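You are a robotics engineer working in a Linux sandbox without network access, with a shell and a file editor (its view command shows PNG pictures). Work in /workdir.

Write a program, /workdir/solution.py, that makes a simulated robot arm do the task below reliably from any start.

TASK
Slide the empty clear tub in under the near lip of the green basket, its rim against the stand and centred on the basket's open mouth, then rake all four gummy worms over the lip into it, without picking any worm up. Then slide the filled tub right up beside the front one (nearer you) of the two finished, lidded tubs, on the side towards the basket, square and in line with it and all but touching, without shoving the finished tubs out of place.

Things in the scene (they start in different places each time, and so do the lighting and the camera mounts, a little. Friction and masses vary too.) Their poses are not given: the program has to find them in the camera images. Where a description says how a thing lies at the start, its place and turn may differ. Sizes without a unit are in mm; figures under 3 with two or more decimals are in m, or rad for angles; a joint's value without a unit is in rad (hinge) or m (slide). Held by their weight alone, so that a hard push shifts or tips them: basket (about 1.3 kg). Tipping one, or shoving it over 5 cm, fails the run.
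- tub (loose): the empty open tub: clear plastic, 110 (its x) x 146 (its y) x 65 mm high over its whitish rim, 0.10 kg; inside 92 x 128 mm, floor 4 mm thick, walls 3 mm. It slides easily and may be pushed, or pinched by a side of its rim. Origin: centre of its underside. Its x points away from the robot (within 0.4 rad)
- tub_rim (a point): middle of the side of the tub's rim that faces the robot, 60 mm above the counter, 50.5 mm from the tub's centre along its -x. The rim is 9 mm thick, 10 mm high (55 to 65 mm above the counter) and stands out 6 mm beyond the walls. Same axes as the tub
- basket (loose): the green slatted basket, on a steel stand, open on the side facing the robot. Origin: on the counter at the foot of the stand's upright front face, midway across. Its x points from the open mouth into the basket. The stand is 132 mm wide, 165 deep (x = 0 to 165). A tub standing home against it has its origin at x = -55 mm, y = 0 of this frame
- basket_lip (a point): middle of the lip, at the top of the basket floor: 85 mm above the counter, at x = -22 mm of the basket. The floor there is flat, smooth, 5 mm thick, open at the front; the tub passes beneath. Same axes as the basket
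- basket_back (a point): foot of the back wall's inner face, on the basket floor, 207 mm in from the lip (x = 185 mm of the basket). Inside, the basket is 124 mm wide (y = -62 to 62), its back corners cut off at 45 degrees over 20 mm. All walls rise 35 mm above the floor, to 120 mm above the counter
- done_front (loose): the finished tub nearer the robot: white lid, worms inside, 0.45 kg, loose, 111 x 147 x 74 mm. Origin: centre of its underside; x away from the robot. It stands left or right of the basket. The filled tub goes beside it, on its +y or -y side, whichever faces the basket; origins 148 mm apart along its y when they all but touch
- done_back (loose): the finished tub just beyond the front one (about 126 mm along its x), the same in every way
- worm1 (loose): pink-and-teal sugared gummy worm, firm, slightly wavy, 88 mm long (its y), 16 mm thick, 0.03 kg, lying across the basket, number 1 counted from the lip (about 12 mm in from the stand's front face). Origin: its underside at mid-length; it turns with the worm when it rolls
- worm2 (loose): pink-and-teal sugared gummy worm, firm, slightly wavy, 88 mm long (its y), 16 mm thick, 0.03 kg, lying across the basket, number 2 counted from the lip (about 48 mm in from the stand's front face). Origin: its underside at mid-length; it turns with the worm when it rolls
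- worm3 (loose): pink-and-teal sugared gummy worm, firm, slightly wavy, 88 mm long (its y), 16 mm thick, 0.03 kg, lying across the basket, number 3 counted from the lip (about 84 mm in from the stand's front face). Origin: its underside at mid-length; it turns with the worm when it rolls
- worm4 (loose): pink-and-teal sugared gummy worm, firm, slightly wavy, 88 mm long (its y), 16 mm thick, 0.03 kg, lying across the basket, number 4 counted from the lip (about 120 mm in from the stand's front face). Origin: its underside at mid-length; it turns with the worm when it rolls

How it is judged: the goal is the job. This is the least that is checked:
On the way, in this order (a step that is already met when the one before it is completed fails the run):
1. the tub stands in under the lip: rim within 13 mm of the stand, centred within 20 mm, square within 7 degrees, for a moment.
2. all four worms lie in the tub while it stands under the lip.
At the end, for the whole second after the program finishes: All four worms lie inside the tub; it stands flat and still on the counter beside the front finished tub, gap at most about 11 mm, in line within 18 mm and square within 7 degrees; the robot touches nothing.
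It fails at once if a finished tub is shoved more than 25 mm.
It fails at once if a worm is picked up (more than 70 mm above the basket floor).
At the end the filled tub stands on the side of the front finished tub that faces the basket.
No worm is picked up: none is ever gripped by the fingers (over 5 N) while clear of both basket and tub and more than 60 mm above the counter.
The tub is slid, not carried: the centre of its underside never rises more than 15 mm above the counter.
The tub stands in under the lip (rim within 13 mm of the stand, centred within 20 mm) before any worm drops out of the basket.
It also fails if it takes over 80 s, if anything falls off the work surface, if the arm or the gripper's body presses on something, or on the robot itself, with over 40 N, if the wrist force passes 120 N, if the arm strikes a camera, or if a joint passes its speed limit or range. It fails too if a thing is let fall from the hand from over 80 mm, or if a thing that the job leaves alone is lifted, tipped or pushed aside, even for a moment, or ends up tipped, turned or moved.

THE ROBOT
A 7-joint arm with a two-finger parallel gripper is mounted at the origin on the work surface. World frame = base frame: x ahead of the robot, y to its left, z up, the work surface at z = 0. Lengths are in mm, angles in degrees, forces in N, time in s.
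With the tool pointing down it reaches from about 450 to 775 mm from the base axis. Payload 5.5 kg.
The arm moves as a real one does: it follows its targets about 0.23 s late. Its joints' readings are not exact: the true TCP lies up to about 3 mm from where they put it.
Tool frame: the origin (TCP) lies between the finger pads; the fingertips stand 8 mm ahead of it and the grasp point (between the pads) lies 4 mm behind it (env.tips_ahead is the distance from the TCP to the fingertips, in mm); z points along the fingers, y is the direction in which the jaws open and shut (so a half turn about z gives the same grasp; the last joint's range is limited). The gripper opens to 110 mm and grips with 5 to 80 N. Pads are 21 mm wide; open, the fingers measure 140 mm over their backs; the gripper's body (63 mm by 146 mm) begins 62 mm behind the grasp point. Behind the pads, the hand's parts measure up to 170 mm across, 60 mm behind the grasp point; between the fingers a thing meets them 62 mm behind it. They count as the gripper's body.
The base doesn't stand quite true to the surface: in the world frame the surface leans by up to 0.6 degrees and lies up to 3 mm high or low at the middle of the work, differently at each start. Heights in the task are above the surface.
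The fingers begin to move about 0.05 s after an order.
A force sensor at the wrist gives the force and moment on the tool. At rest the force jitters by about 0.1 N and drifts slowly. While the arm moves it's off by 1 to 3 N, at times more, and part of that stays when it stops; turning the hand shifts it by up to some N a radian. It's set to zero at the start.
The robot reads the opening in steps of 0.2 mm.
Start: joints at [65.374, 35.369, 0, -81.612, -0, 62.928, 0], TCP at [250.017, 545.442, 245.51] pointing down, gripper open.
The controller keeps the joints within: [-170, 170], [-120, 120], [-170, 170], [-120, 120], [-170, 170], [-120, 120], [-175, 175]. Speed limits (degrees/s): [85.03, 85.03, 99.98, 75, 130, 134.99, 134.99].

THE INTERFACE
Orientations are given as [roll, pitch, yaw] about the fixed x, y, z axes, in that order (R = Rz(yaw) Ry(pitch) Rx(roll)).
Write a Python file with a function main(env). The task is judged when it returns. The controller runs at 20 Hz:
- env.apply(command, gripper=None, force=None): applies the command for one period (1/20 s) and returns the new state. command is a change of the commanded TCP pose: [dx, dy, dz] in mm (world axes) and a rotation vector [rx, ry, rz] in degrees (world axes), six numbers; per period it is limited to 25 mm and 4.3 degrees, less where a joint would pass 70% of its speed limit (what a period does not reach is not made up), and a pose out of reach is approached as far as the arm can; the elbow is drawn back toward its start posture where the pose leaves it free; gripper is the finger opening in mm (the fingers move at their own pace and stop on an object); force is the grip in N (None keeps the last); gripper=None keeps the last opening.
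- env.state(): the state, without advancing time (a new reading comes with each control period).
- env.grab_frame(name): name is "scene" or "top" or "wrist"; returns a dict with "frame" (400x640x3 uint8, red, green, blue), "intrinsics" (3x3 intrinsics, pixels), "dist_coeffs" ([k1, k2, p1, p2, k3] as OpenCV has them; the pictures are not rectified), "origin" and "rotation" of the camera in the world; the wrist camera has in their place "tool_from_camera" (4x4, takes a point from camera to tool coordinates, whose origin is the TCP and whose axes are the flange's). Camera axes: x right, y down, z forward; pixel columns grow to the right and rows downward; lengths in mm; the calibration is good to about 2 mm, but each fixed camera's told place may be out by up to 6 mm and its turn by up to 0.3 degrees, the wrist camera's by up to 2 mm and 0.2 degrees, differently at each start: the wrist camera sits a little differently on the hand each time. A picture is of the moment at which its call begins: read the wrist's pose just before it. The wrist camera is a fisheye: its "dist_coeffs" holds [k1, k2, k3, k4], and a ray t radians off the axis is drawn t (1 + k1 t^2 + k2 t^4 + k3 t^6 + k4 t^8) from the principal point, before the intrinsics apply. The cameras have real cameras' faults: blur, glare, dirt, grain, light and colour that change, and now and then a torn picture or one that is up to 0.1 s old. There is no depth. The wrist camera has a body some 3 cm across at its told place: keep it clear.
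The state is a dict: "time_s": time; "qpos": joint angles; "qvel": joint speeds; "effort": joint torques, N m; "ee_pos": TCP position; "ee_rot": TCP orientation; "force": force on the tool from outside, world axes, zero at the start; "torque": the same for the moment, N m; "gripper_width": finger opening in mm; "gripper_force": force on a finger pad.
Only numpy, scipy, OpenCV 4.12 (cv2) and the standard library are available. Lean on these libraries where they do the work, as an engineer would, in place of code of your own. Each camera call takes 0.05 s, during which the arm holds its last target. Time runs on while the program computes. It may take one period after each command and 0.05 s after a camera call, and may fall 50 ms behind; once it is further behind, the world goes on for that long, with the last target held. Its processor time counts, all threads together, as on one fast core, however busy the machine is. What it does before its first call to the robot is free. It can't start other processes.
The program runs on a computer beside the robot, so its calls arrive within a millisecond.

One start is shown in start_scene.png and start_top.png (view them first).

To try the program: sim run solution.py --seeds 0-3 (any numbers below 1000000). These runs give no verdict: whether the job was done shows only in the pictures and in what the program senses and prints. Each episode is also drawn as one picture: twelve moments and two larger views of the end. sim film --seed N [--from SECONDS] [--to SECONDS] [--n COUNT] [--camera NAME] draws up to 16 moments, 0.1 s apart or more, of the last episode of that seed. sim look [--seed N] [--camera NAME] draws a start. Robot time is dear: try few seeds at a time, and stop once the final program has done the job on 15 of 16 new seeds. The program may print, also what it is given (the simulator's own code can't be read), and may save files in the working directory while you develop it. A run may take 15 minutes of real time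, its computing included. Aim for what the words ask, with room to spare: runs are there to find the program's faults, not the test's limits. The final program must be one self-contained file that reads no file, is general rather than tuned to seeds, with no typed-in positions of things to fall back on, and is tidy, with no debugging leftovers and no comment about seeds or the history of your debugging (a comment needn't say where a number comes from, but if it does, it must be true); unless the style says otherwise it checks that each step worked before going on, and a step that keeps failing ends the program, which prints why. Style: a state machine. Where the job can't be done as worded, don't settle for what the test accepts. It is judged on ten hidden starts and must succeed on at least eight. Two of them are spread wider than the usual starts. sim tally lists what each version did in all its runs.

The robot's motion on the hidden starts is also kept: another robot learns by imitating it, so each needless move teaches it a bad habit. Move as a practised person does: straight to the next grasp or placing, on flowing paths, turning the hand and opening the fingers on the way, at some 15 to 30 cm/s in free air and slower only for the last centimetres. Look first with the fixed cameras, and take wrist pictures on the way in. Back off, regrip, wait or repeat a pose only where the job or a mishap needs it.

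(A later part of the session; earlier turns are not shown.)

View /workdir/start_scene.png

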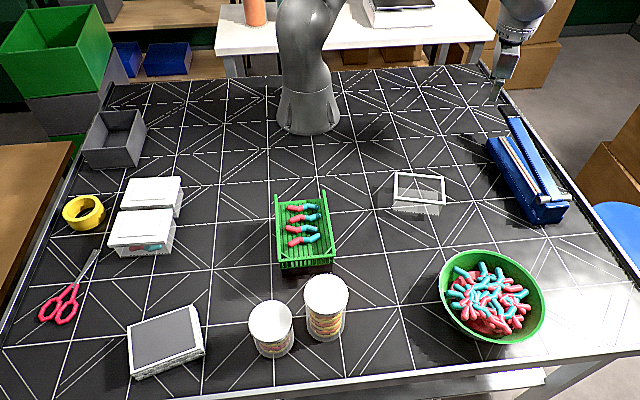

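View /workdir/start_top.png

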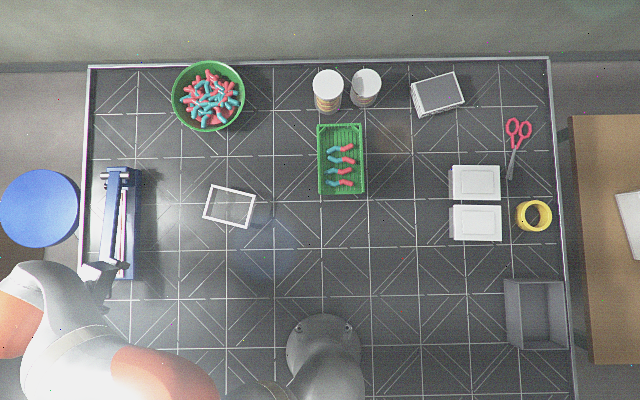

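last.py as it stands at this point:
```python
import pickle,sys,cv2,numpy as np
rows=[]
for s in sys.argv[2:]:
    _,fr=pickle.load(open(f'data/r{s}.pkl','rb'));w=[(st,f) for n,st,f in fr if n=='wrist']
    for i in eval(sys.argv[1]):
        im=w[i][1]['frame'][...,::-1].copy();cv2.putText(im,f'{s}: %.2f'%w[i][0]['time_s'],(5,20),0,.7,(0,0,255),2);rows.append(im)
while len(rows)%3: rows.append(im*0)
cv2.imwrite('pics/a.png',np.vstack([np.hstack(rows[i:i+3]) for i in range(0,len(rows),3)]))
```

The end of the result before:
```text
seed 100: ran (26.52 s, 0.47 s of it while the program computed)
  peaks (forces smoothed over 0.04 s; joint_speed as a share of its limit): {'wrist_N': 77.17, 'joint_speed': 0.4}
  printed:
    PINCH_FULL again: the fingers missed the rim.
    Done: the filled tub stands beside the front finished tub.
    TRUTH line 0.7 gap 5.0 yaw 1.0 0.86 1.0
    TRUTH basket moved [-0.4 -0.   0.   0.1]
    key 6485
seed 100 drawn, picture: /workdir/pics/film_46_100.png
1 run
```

```bash
cd /workdir; md5sum solution.py; cat > ends.py <<'E'
import sys,glob,cv2,numpy as np
ims=[]
for s in range(int(sys.argv[1]),int(sys.argv[2])+1):
    im=cv2.imread(sorted(glob.glob(f'pics/film_*_{s}.png'))[-1])[675:];im=np.hstack([im[:,:600],im[:,700:1100]]);cv2.putText(im,str(s),(5,440),0,1,(0,255,255),2);ims.append(im)
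cv2.imwrite('pics/a.png',np.vstack([np.hstack(ims[i:i+2]) for i in range(0,len(ims),2)]))
E
sim run solution.py --seeds 200-203 | tee v1.txt | grep -v -E "drawn|printed"; [ $(grep -c Done v1.txt) = 4 ] && sim run solution.py --seeds 204-207 | grep -v -E "drawn|printed"; python3 ends.py 200 207 || python3 ends.py 200 203
```

View /workdir/pics/a.png

```text
7f44c14d9c08f9beb9a7be243652cf20  solution.py
seed 200: ran (22.83 s, 0.53 s of it while the program computed)
  peaks (forces smoothed over 0.04 s; joint_speed as a share of its limit): {'wrist_N': 7.9, 'joint_speed': 0.36}
    Done: the filled tub stands beside the front finished tub.
seed 201: ran (21.82 s, 0.53 s of it while the program computed)
  peaks (forces smoothed over 0.04 s; joint_speed as a share of its limit): {'wrist_N': 11.83, 'joint_speed': 0.51}
    Done: the filled tub stands beside the front finished tub.
seed 202: ran (19.6 s, 0.55 s of it while the program computed)
  peaks (forces smoothed over 0.04 s; joint_speed as a share of its limit): {'wrist_N': 7.01, 'joint_speed': 0.53}
    Done: the filled tub stands beside the front finished tub.
seed 203: ran (21.75 s, 0.55 s of it while the program computed)
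  peaks (forces smoothed over 0.04 s; joint_speed as a share of its limit): {'wrist_N': 8.06, 'joint_speed': 0.53}
    Done: the filled tub stands beside the front finished tub.
4 run
seed 204: ran (21.0 s, 0.55 s of it while the program computed)
  peaks (forces smoothed over 0.04 s; joint_speed as a share of its limit): {'wrist_N': 11.4, 'joint_speed': 0.37}
    Done: the filled tub stands beside the front finished tub.
seed 205: ran (22.22 s, 0.53 s of it while the program computed)
  peaks (forces smoothed over 0.04 s; joint_speed as a share of its limit): {'wrist_N': 8.43, 'joint_speed': 0.52}
    Done: the filled tub stands beside the front finished tub.
seed 206: ran (20.32 s, 0.52 s of it while the program computed)
  peaks (forces smoothed over 0.04 s; joint_speed as a share of its limit): {'wrist_N': 8.52, 'joint_speed': 0.57}
    DOCK again: the tub is 1 mm from the stand, 6 mm off centre and 1 degrees askew.
    Done: the filled tub stands beside the front finished tub.
seed 207: ran (20.04 s, 0.54 s of it while the program computed)
  peaks (forces smoothed over 0.04 s; joint_speed as a share of its limit): {'wrist_N': 9.22, 'joint_speed': 0.36}
    Done: the filled tub stands beside the front finished tub.
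4 run
```

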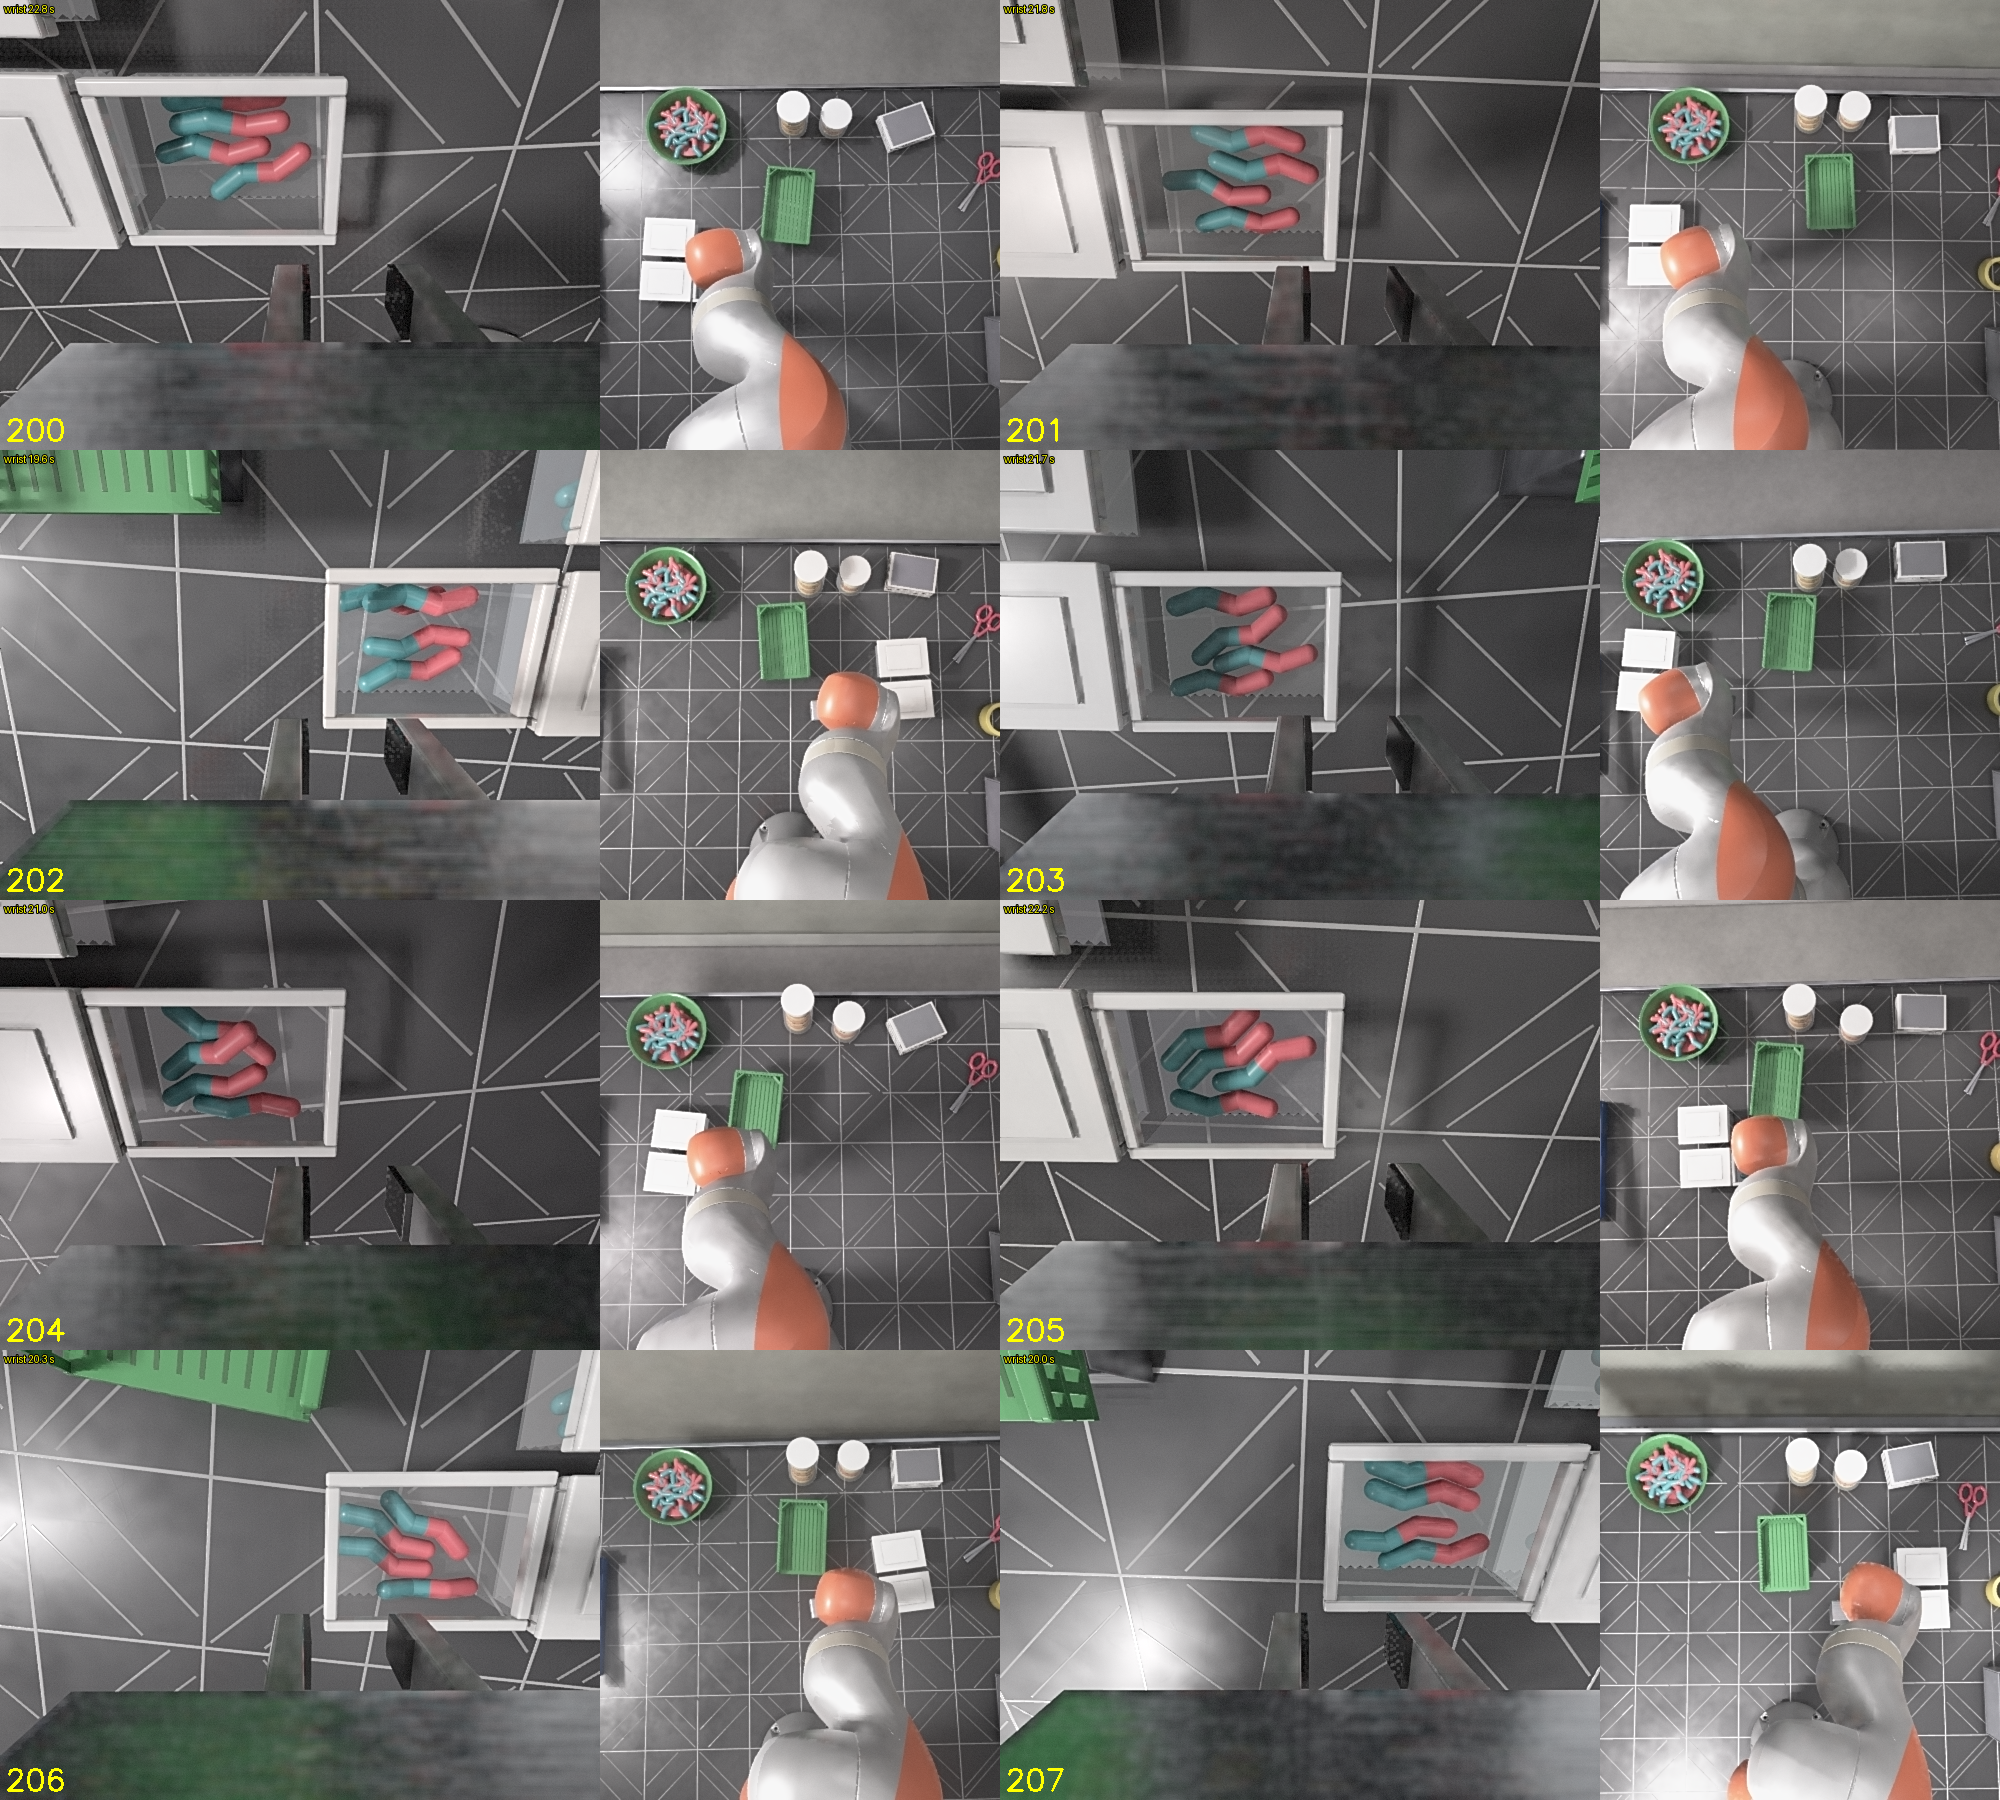

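```bash
cd /workdir; sim run solution.py --seeds 208-211 | tee v1.txt | grep -v -E "drawn|printed"; [ $(grep -c Done v1.txt) = 4 ] && sim run solution.py --seeds 212-215 | grep -v -E "drawn|printed"; python3 ends.py 208 215 || python3 ends.py 208 211
```

View /workdir/pics/a.png

```text
seed 208: ran (20.32 s, 0.53 s of it while the program computed)
  peaks (forces smoothed over 0.04 s; joint_speed as a share of its limit): {'wrist_N': 6.94, 'joint_speed': 0.42}
    Done: the filled tub stands beside the front finished tub.
seed 209: ran (19.42 s, 0.52 s of it while the program computed)
  peaks (forces smoothed over 0.04 s; joint_speed as a share of its limit): {'wrist_N': 11.47, 'joint_speed': 0.46}
    Done: the filled tub stands beside the front finished tub.
seed 210: ran (20.07 s, 0.53 s of it while the program computed)
  peaks (forces smoothed over 0.04 s; joint_speed as a share of its limit): {'wrist_N': 11.87, 'joint_speed': 0.55}
    Done: the filled tub stands beside the front finished tub.
seed 211: ran (20.98 s, 0.53 s of it while the program computed)
  peaks (forces smoothed over 0.04 s; joint_speed as a share of its limit): {'wrist_N': 12.18, 'joint_speed': 0.47}
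    Done: the filled tub stands beside the front finished tub.
4 run
seed 212: ran (20.68 s, 0.58 s of it while the program computed)
  peaks (forces smoothed over 0.04 s; joint_speed as a share of its limit): {'wrist_N': 9.94, 'joint_speed': 0.55}
    Done: the filled tub stands beside the front finished tub.
seed 213: ran (22.24 s, 0.59 s of it while the program computed)
  peaks (forces smoothed over 0.04 s; joint_speed as a share of its limit): {'wrist_N': 16.11, 'joint_speed': 0.38}
    Done: the filled tub stands beside the front finished tub.
seed 214: ran (26.67 s, 0.57 s of it while the program computed)
  peaks (forces smoothed over 0.04 s; joint_speed as a share of its limit): {'wrist_N': 6.72, 'joint_speed': 0.38}
    RAKE again: a worm is still in the basket.
    RAKE again: a worm is still in the basket.
    Stopped in INSPECT: a worm is still in the basket after 3 tries.
seed 215: ran (21.69 s, 0.59 s of it while the program computed)
  peaks (forces smoothed over 0.04 s; joint_speed as a share of its limit): {'wrist_N': 8.72, 'joint_speed': 0.56}
    Done: the filled tub stands beside the front finished tub.
4 run
```

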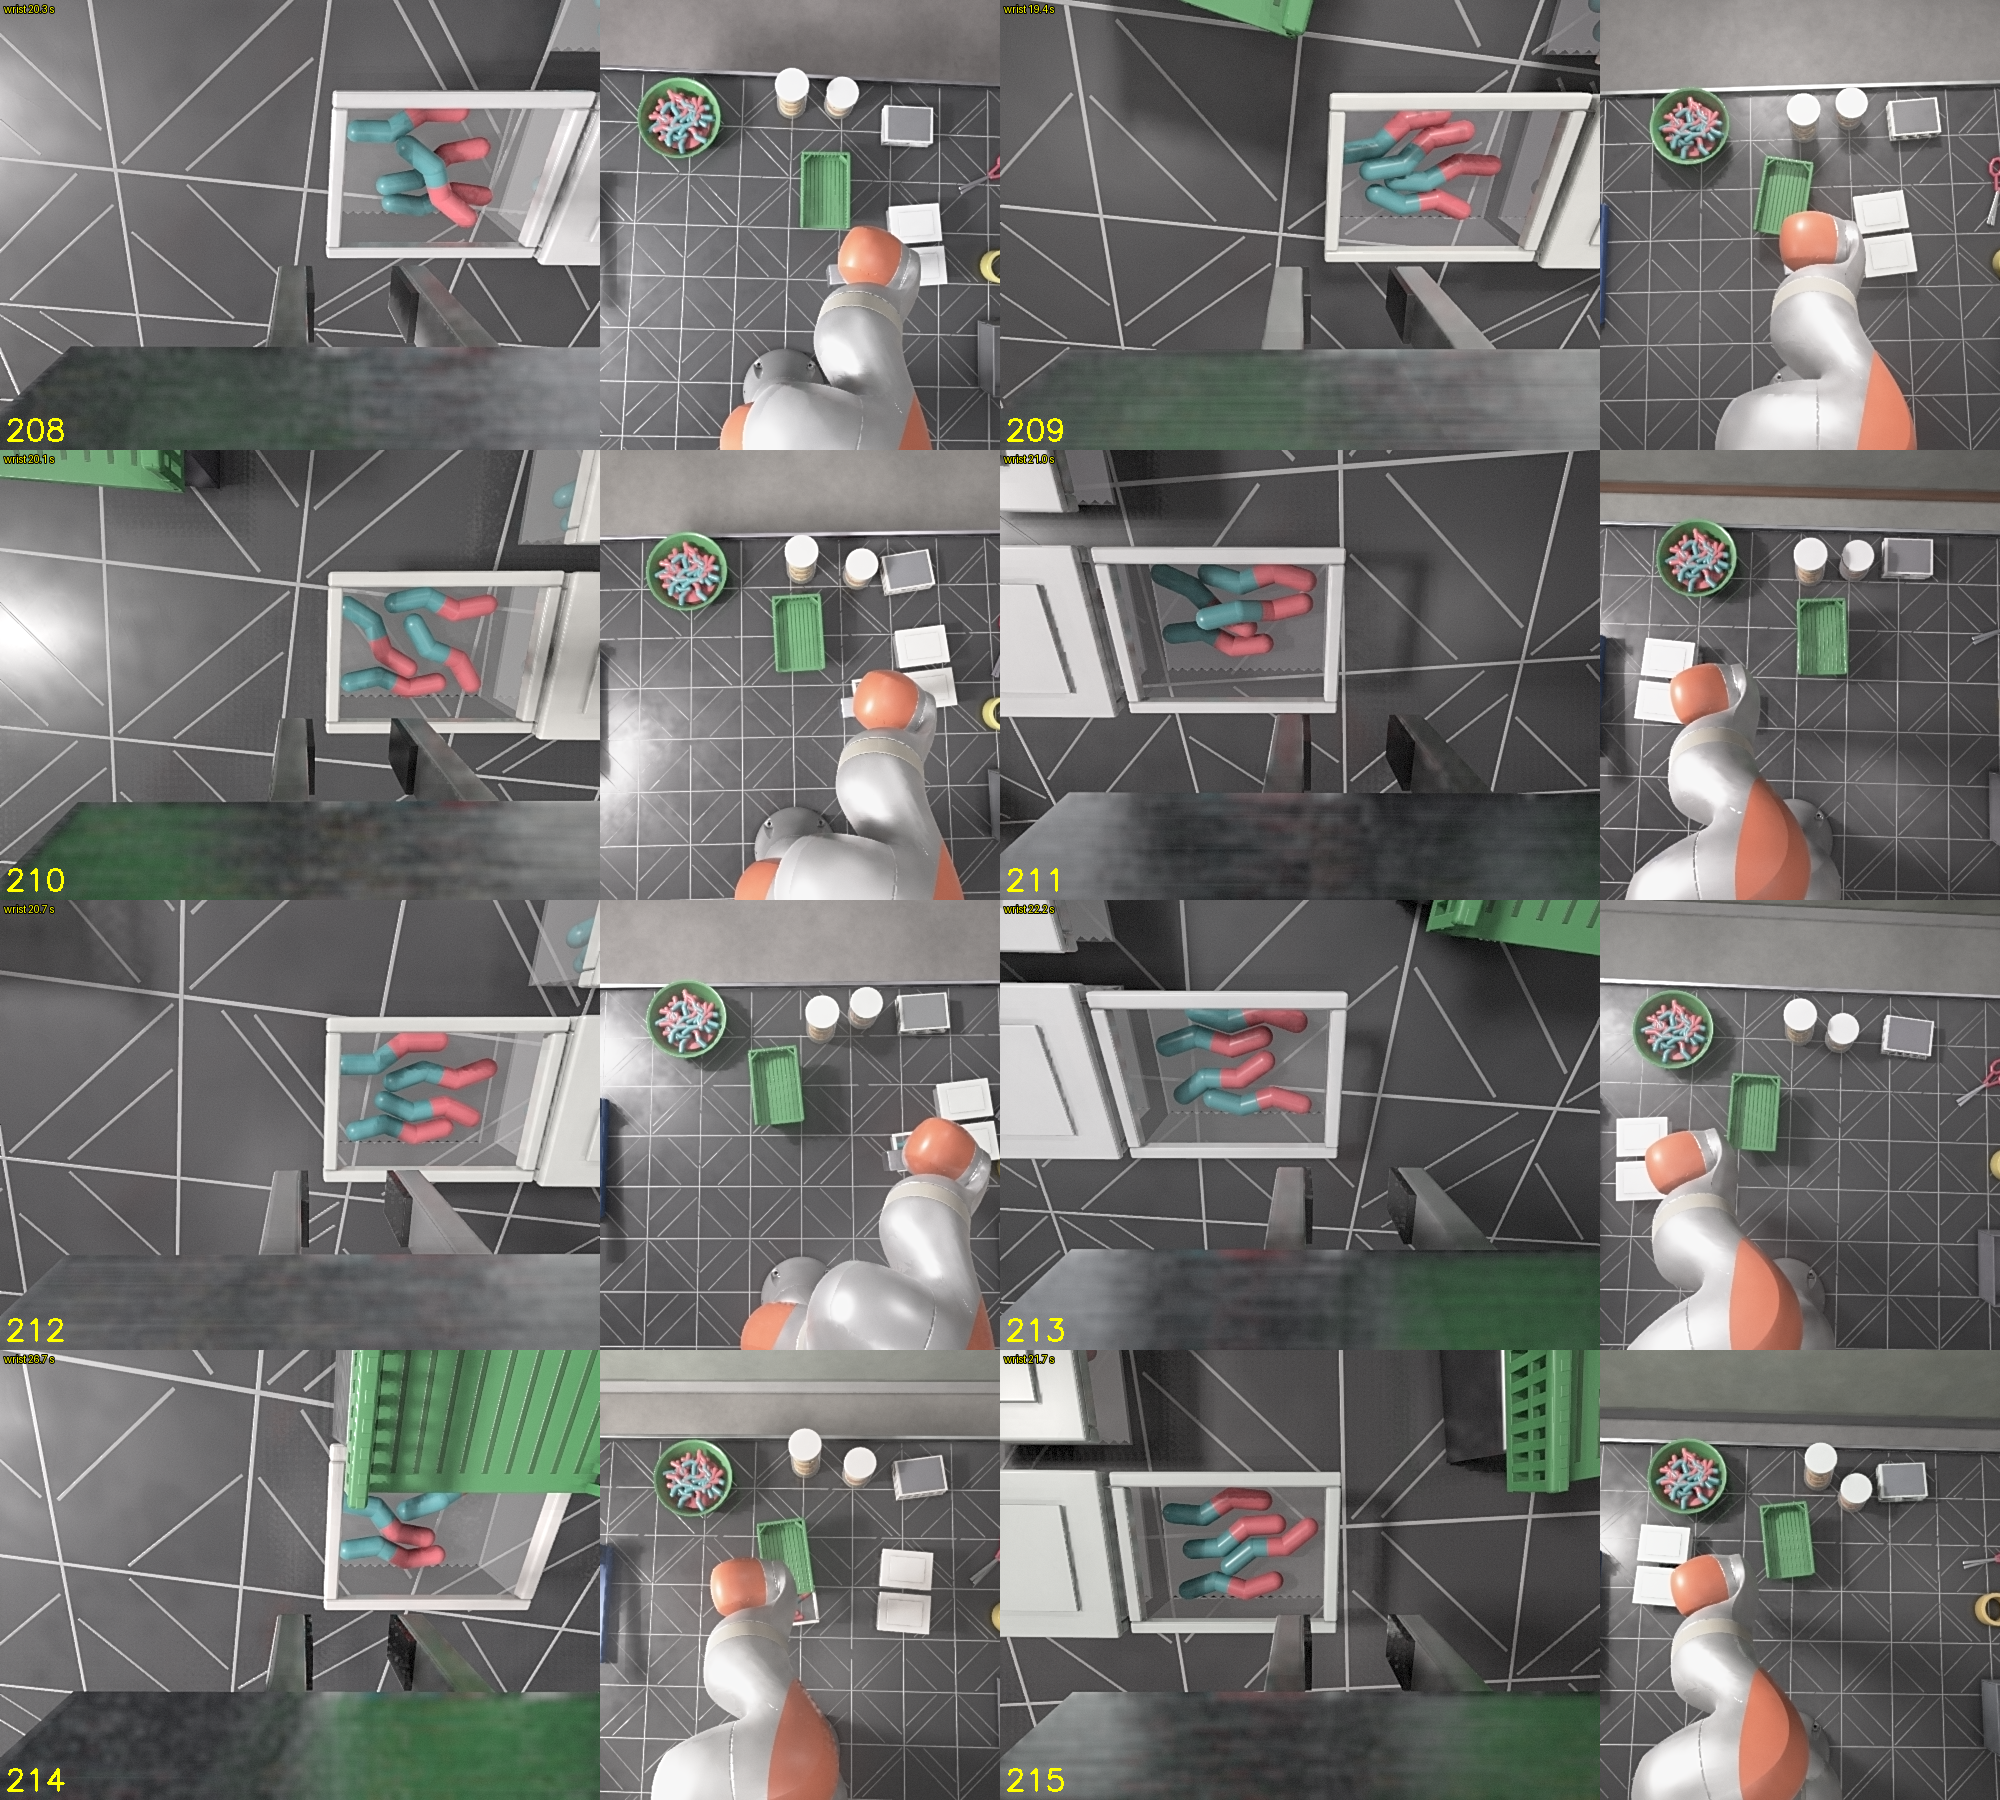

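```bash
cd /workdir; p=$(sim film --seed 214 --camera scene --from 13.4 --to 26.5 --n 4 | awk '{print $NF}'); cp $p pics/a.png; md5sum solution.py; python3 -m pyflakes solution.py; grep -n -i -E "seed|dbg|open\(|pickle" solution.py; sim tally | tail -8
```

View /workdir/pics/a.png

```text
7f44c14d9c08f9beb9a7be243652cf20  solution.py
version 9, dev.py: 4 runs, on seeds 0,3-4,7; peak wrist force 14 N, highest fall 45 mm, largest shift of a thing to be left alone 0 mm
version 10, dev.py: 1 runs, on seeds 8; peak wrist force 33 N, highest fall 46 mm, largest shift of a thing to be left alone 0 mm
version 11, dev.py: 1 runs, on seeds 6; peak wrist force 12 N, highest fall 37 mm, largest shift of a thing to be left alone 0 mm
version 12, solution.py: 4 runs, on seeds 100-103; peak wrist force 136 N, highest fall 54 mm, largest shift of a thing to be left alone 0 mm
version 13, dev.py: 1 runs, on seeds 100; peak wrist force 7 N, highest fall 51 mm, largest shift of a thing to be left alone 0 mm
version 14, dev.py: 1 runs, on seeds 100; peak wrist force 128 N, highest fall 49 mm, largest shift of a thing to be left alone 0 mm
version 15, dev.py: 1 runs, on seeds 100; peak wrist force 77 N, highest fall 49 mm, largest shift of a thing to be left alone 0 mm
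version 16, solution.py as it stands: 16 runs, on seeds 200-215; peak wrist force 16 N, highest fall 55 mm, largest shift of a thing to be left alone 1 mm
```

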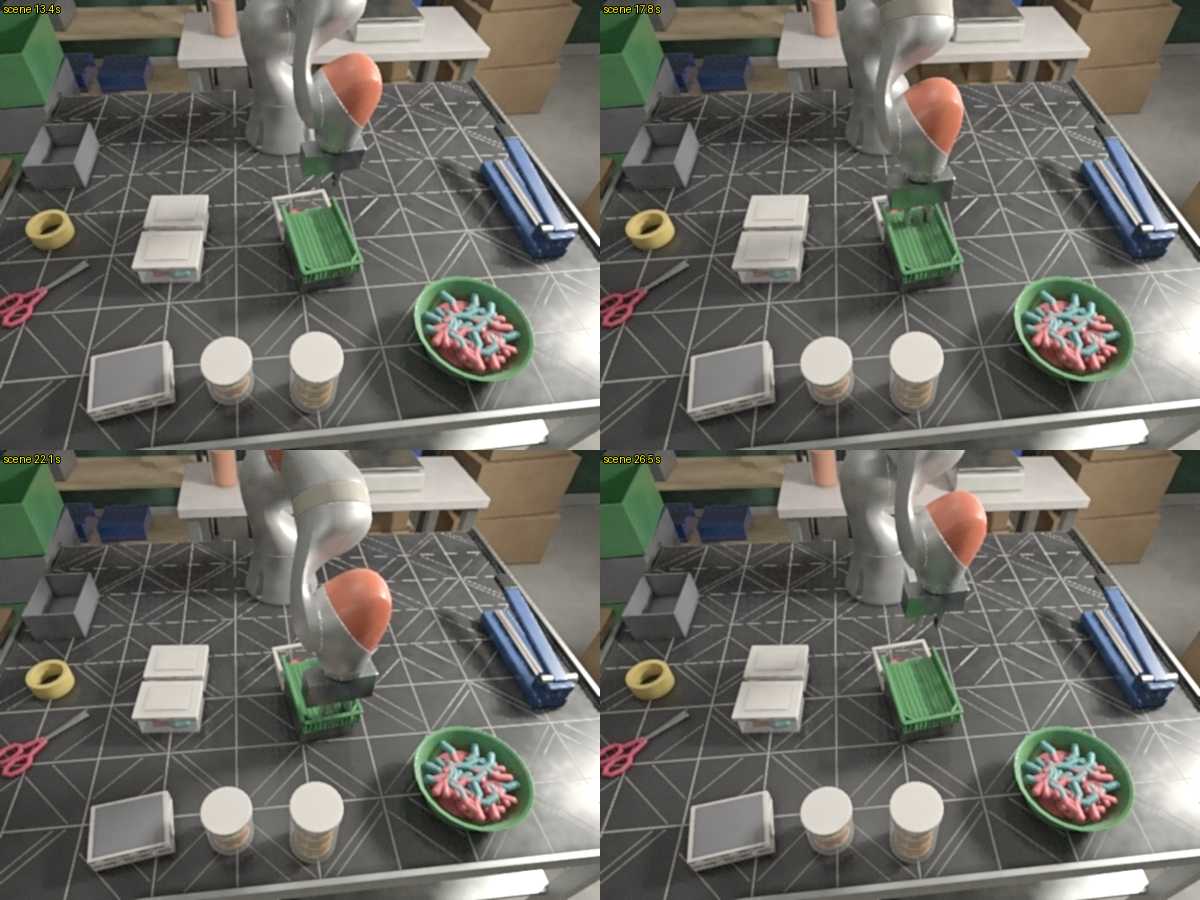

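```bash
cd /workdir; sim tally | head -10
```

```text
versions 1-4: 18 runs
version 5, dev.py: 4 runs, on seeds 2,5,9,11; peak wrist force 16 N, highest fall 47 mm, largest shift of a thing to be left alone 2 mm
version 6, dev.py: 4 runs, on seeds 2,5-6,15; peak wrist force 14 N, highest fall 0 mm, largest shift of a thing to be left alone 0 mm
version 7, dev.py: 3 runs, on seeds 2,5-6; peak wrist force 14 N, highest fall 55 mm, largest shift of a thing to be left alone 0 mm
version 8, dev.py: 4 runs, on seeds 0,11,13,15; peak wrist force 62 N, highest fall 51 mm, largest shift of a thing to be left alone 0 mm
version 9, dev.py: 4 runs, on seeds 0,3-4,7; peak wrist force 14 N, highest fall 45 mm, largest shift of a thing to be left alone 0 mm
version 10, dev.py: 1 runs, on seeds 8; peak wrist force 33 N, highest fall 46 mm, largest shift of a thing to be left alone 0 mm
version 11, dev.py: 1 runs, on seeds 6; peak wrist force 12 N, highest fall 37 mm, largest shift of a thing to be left alone 0 mm
version 12, solution.py: 4 runs, on seeds 100-103; peak wrist force 136 N, highest fall 54 mm, largest shift of a thing to be left alone 0 mm
version 13, dev.py: 1 runs, on seeds 100; peak wrist force 7 N, highest fall 51 mm, largest shift of a thing to be left alone 0 mm
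```

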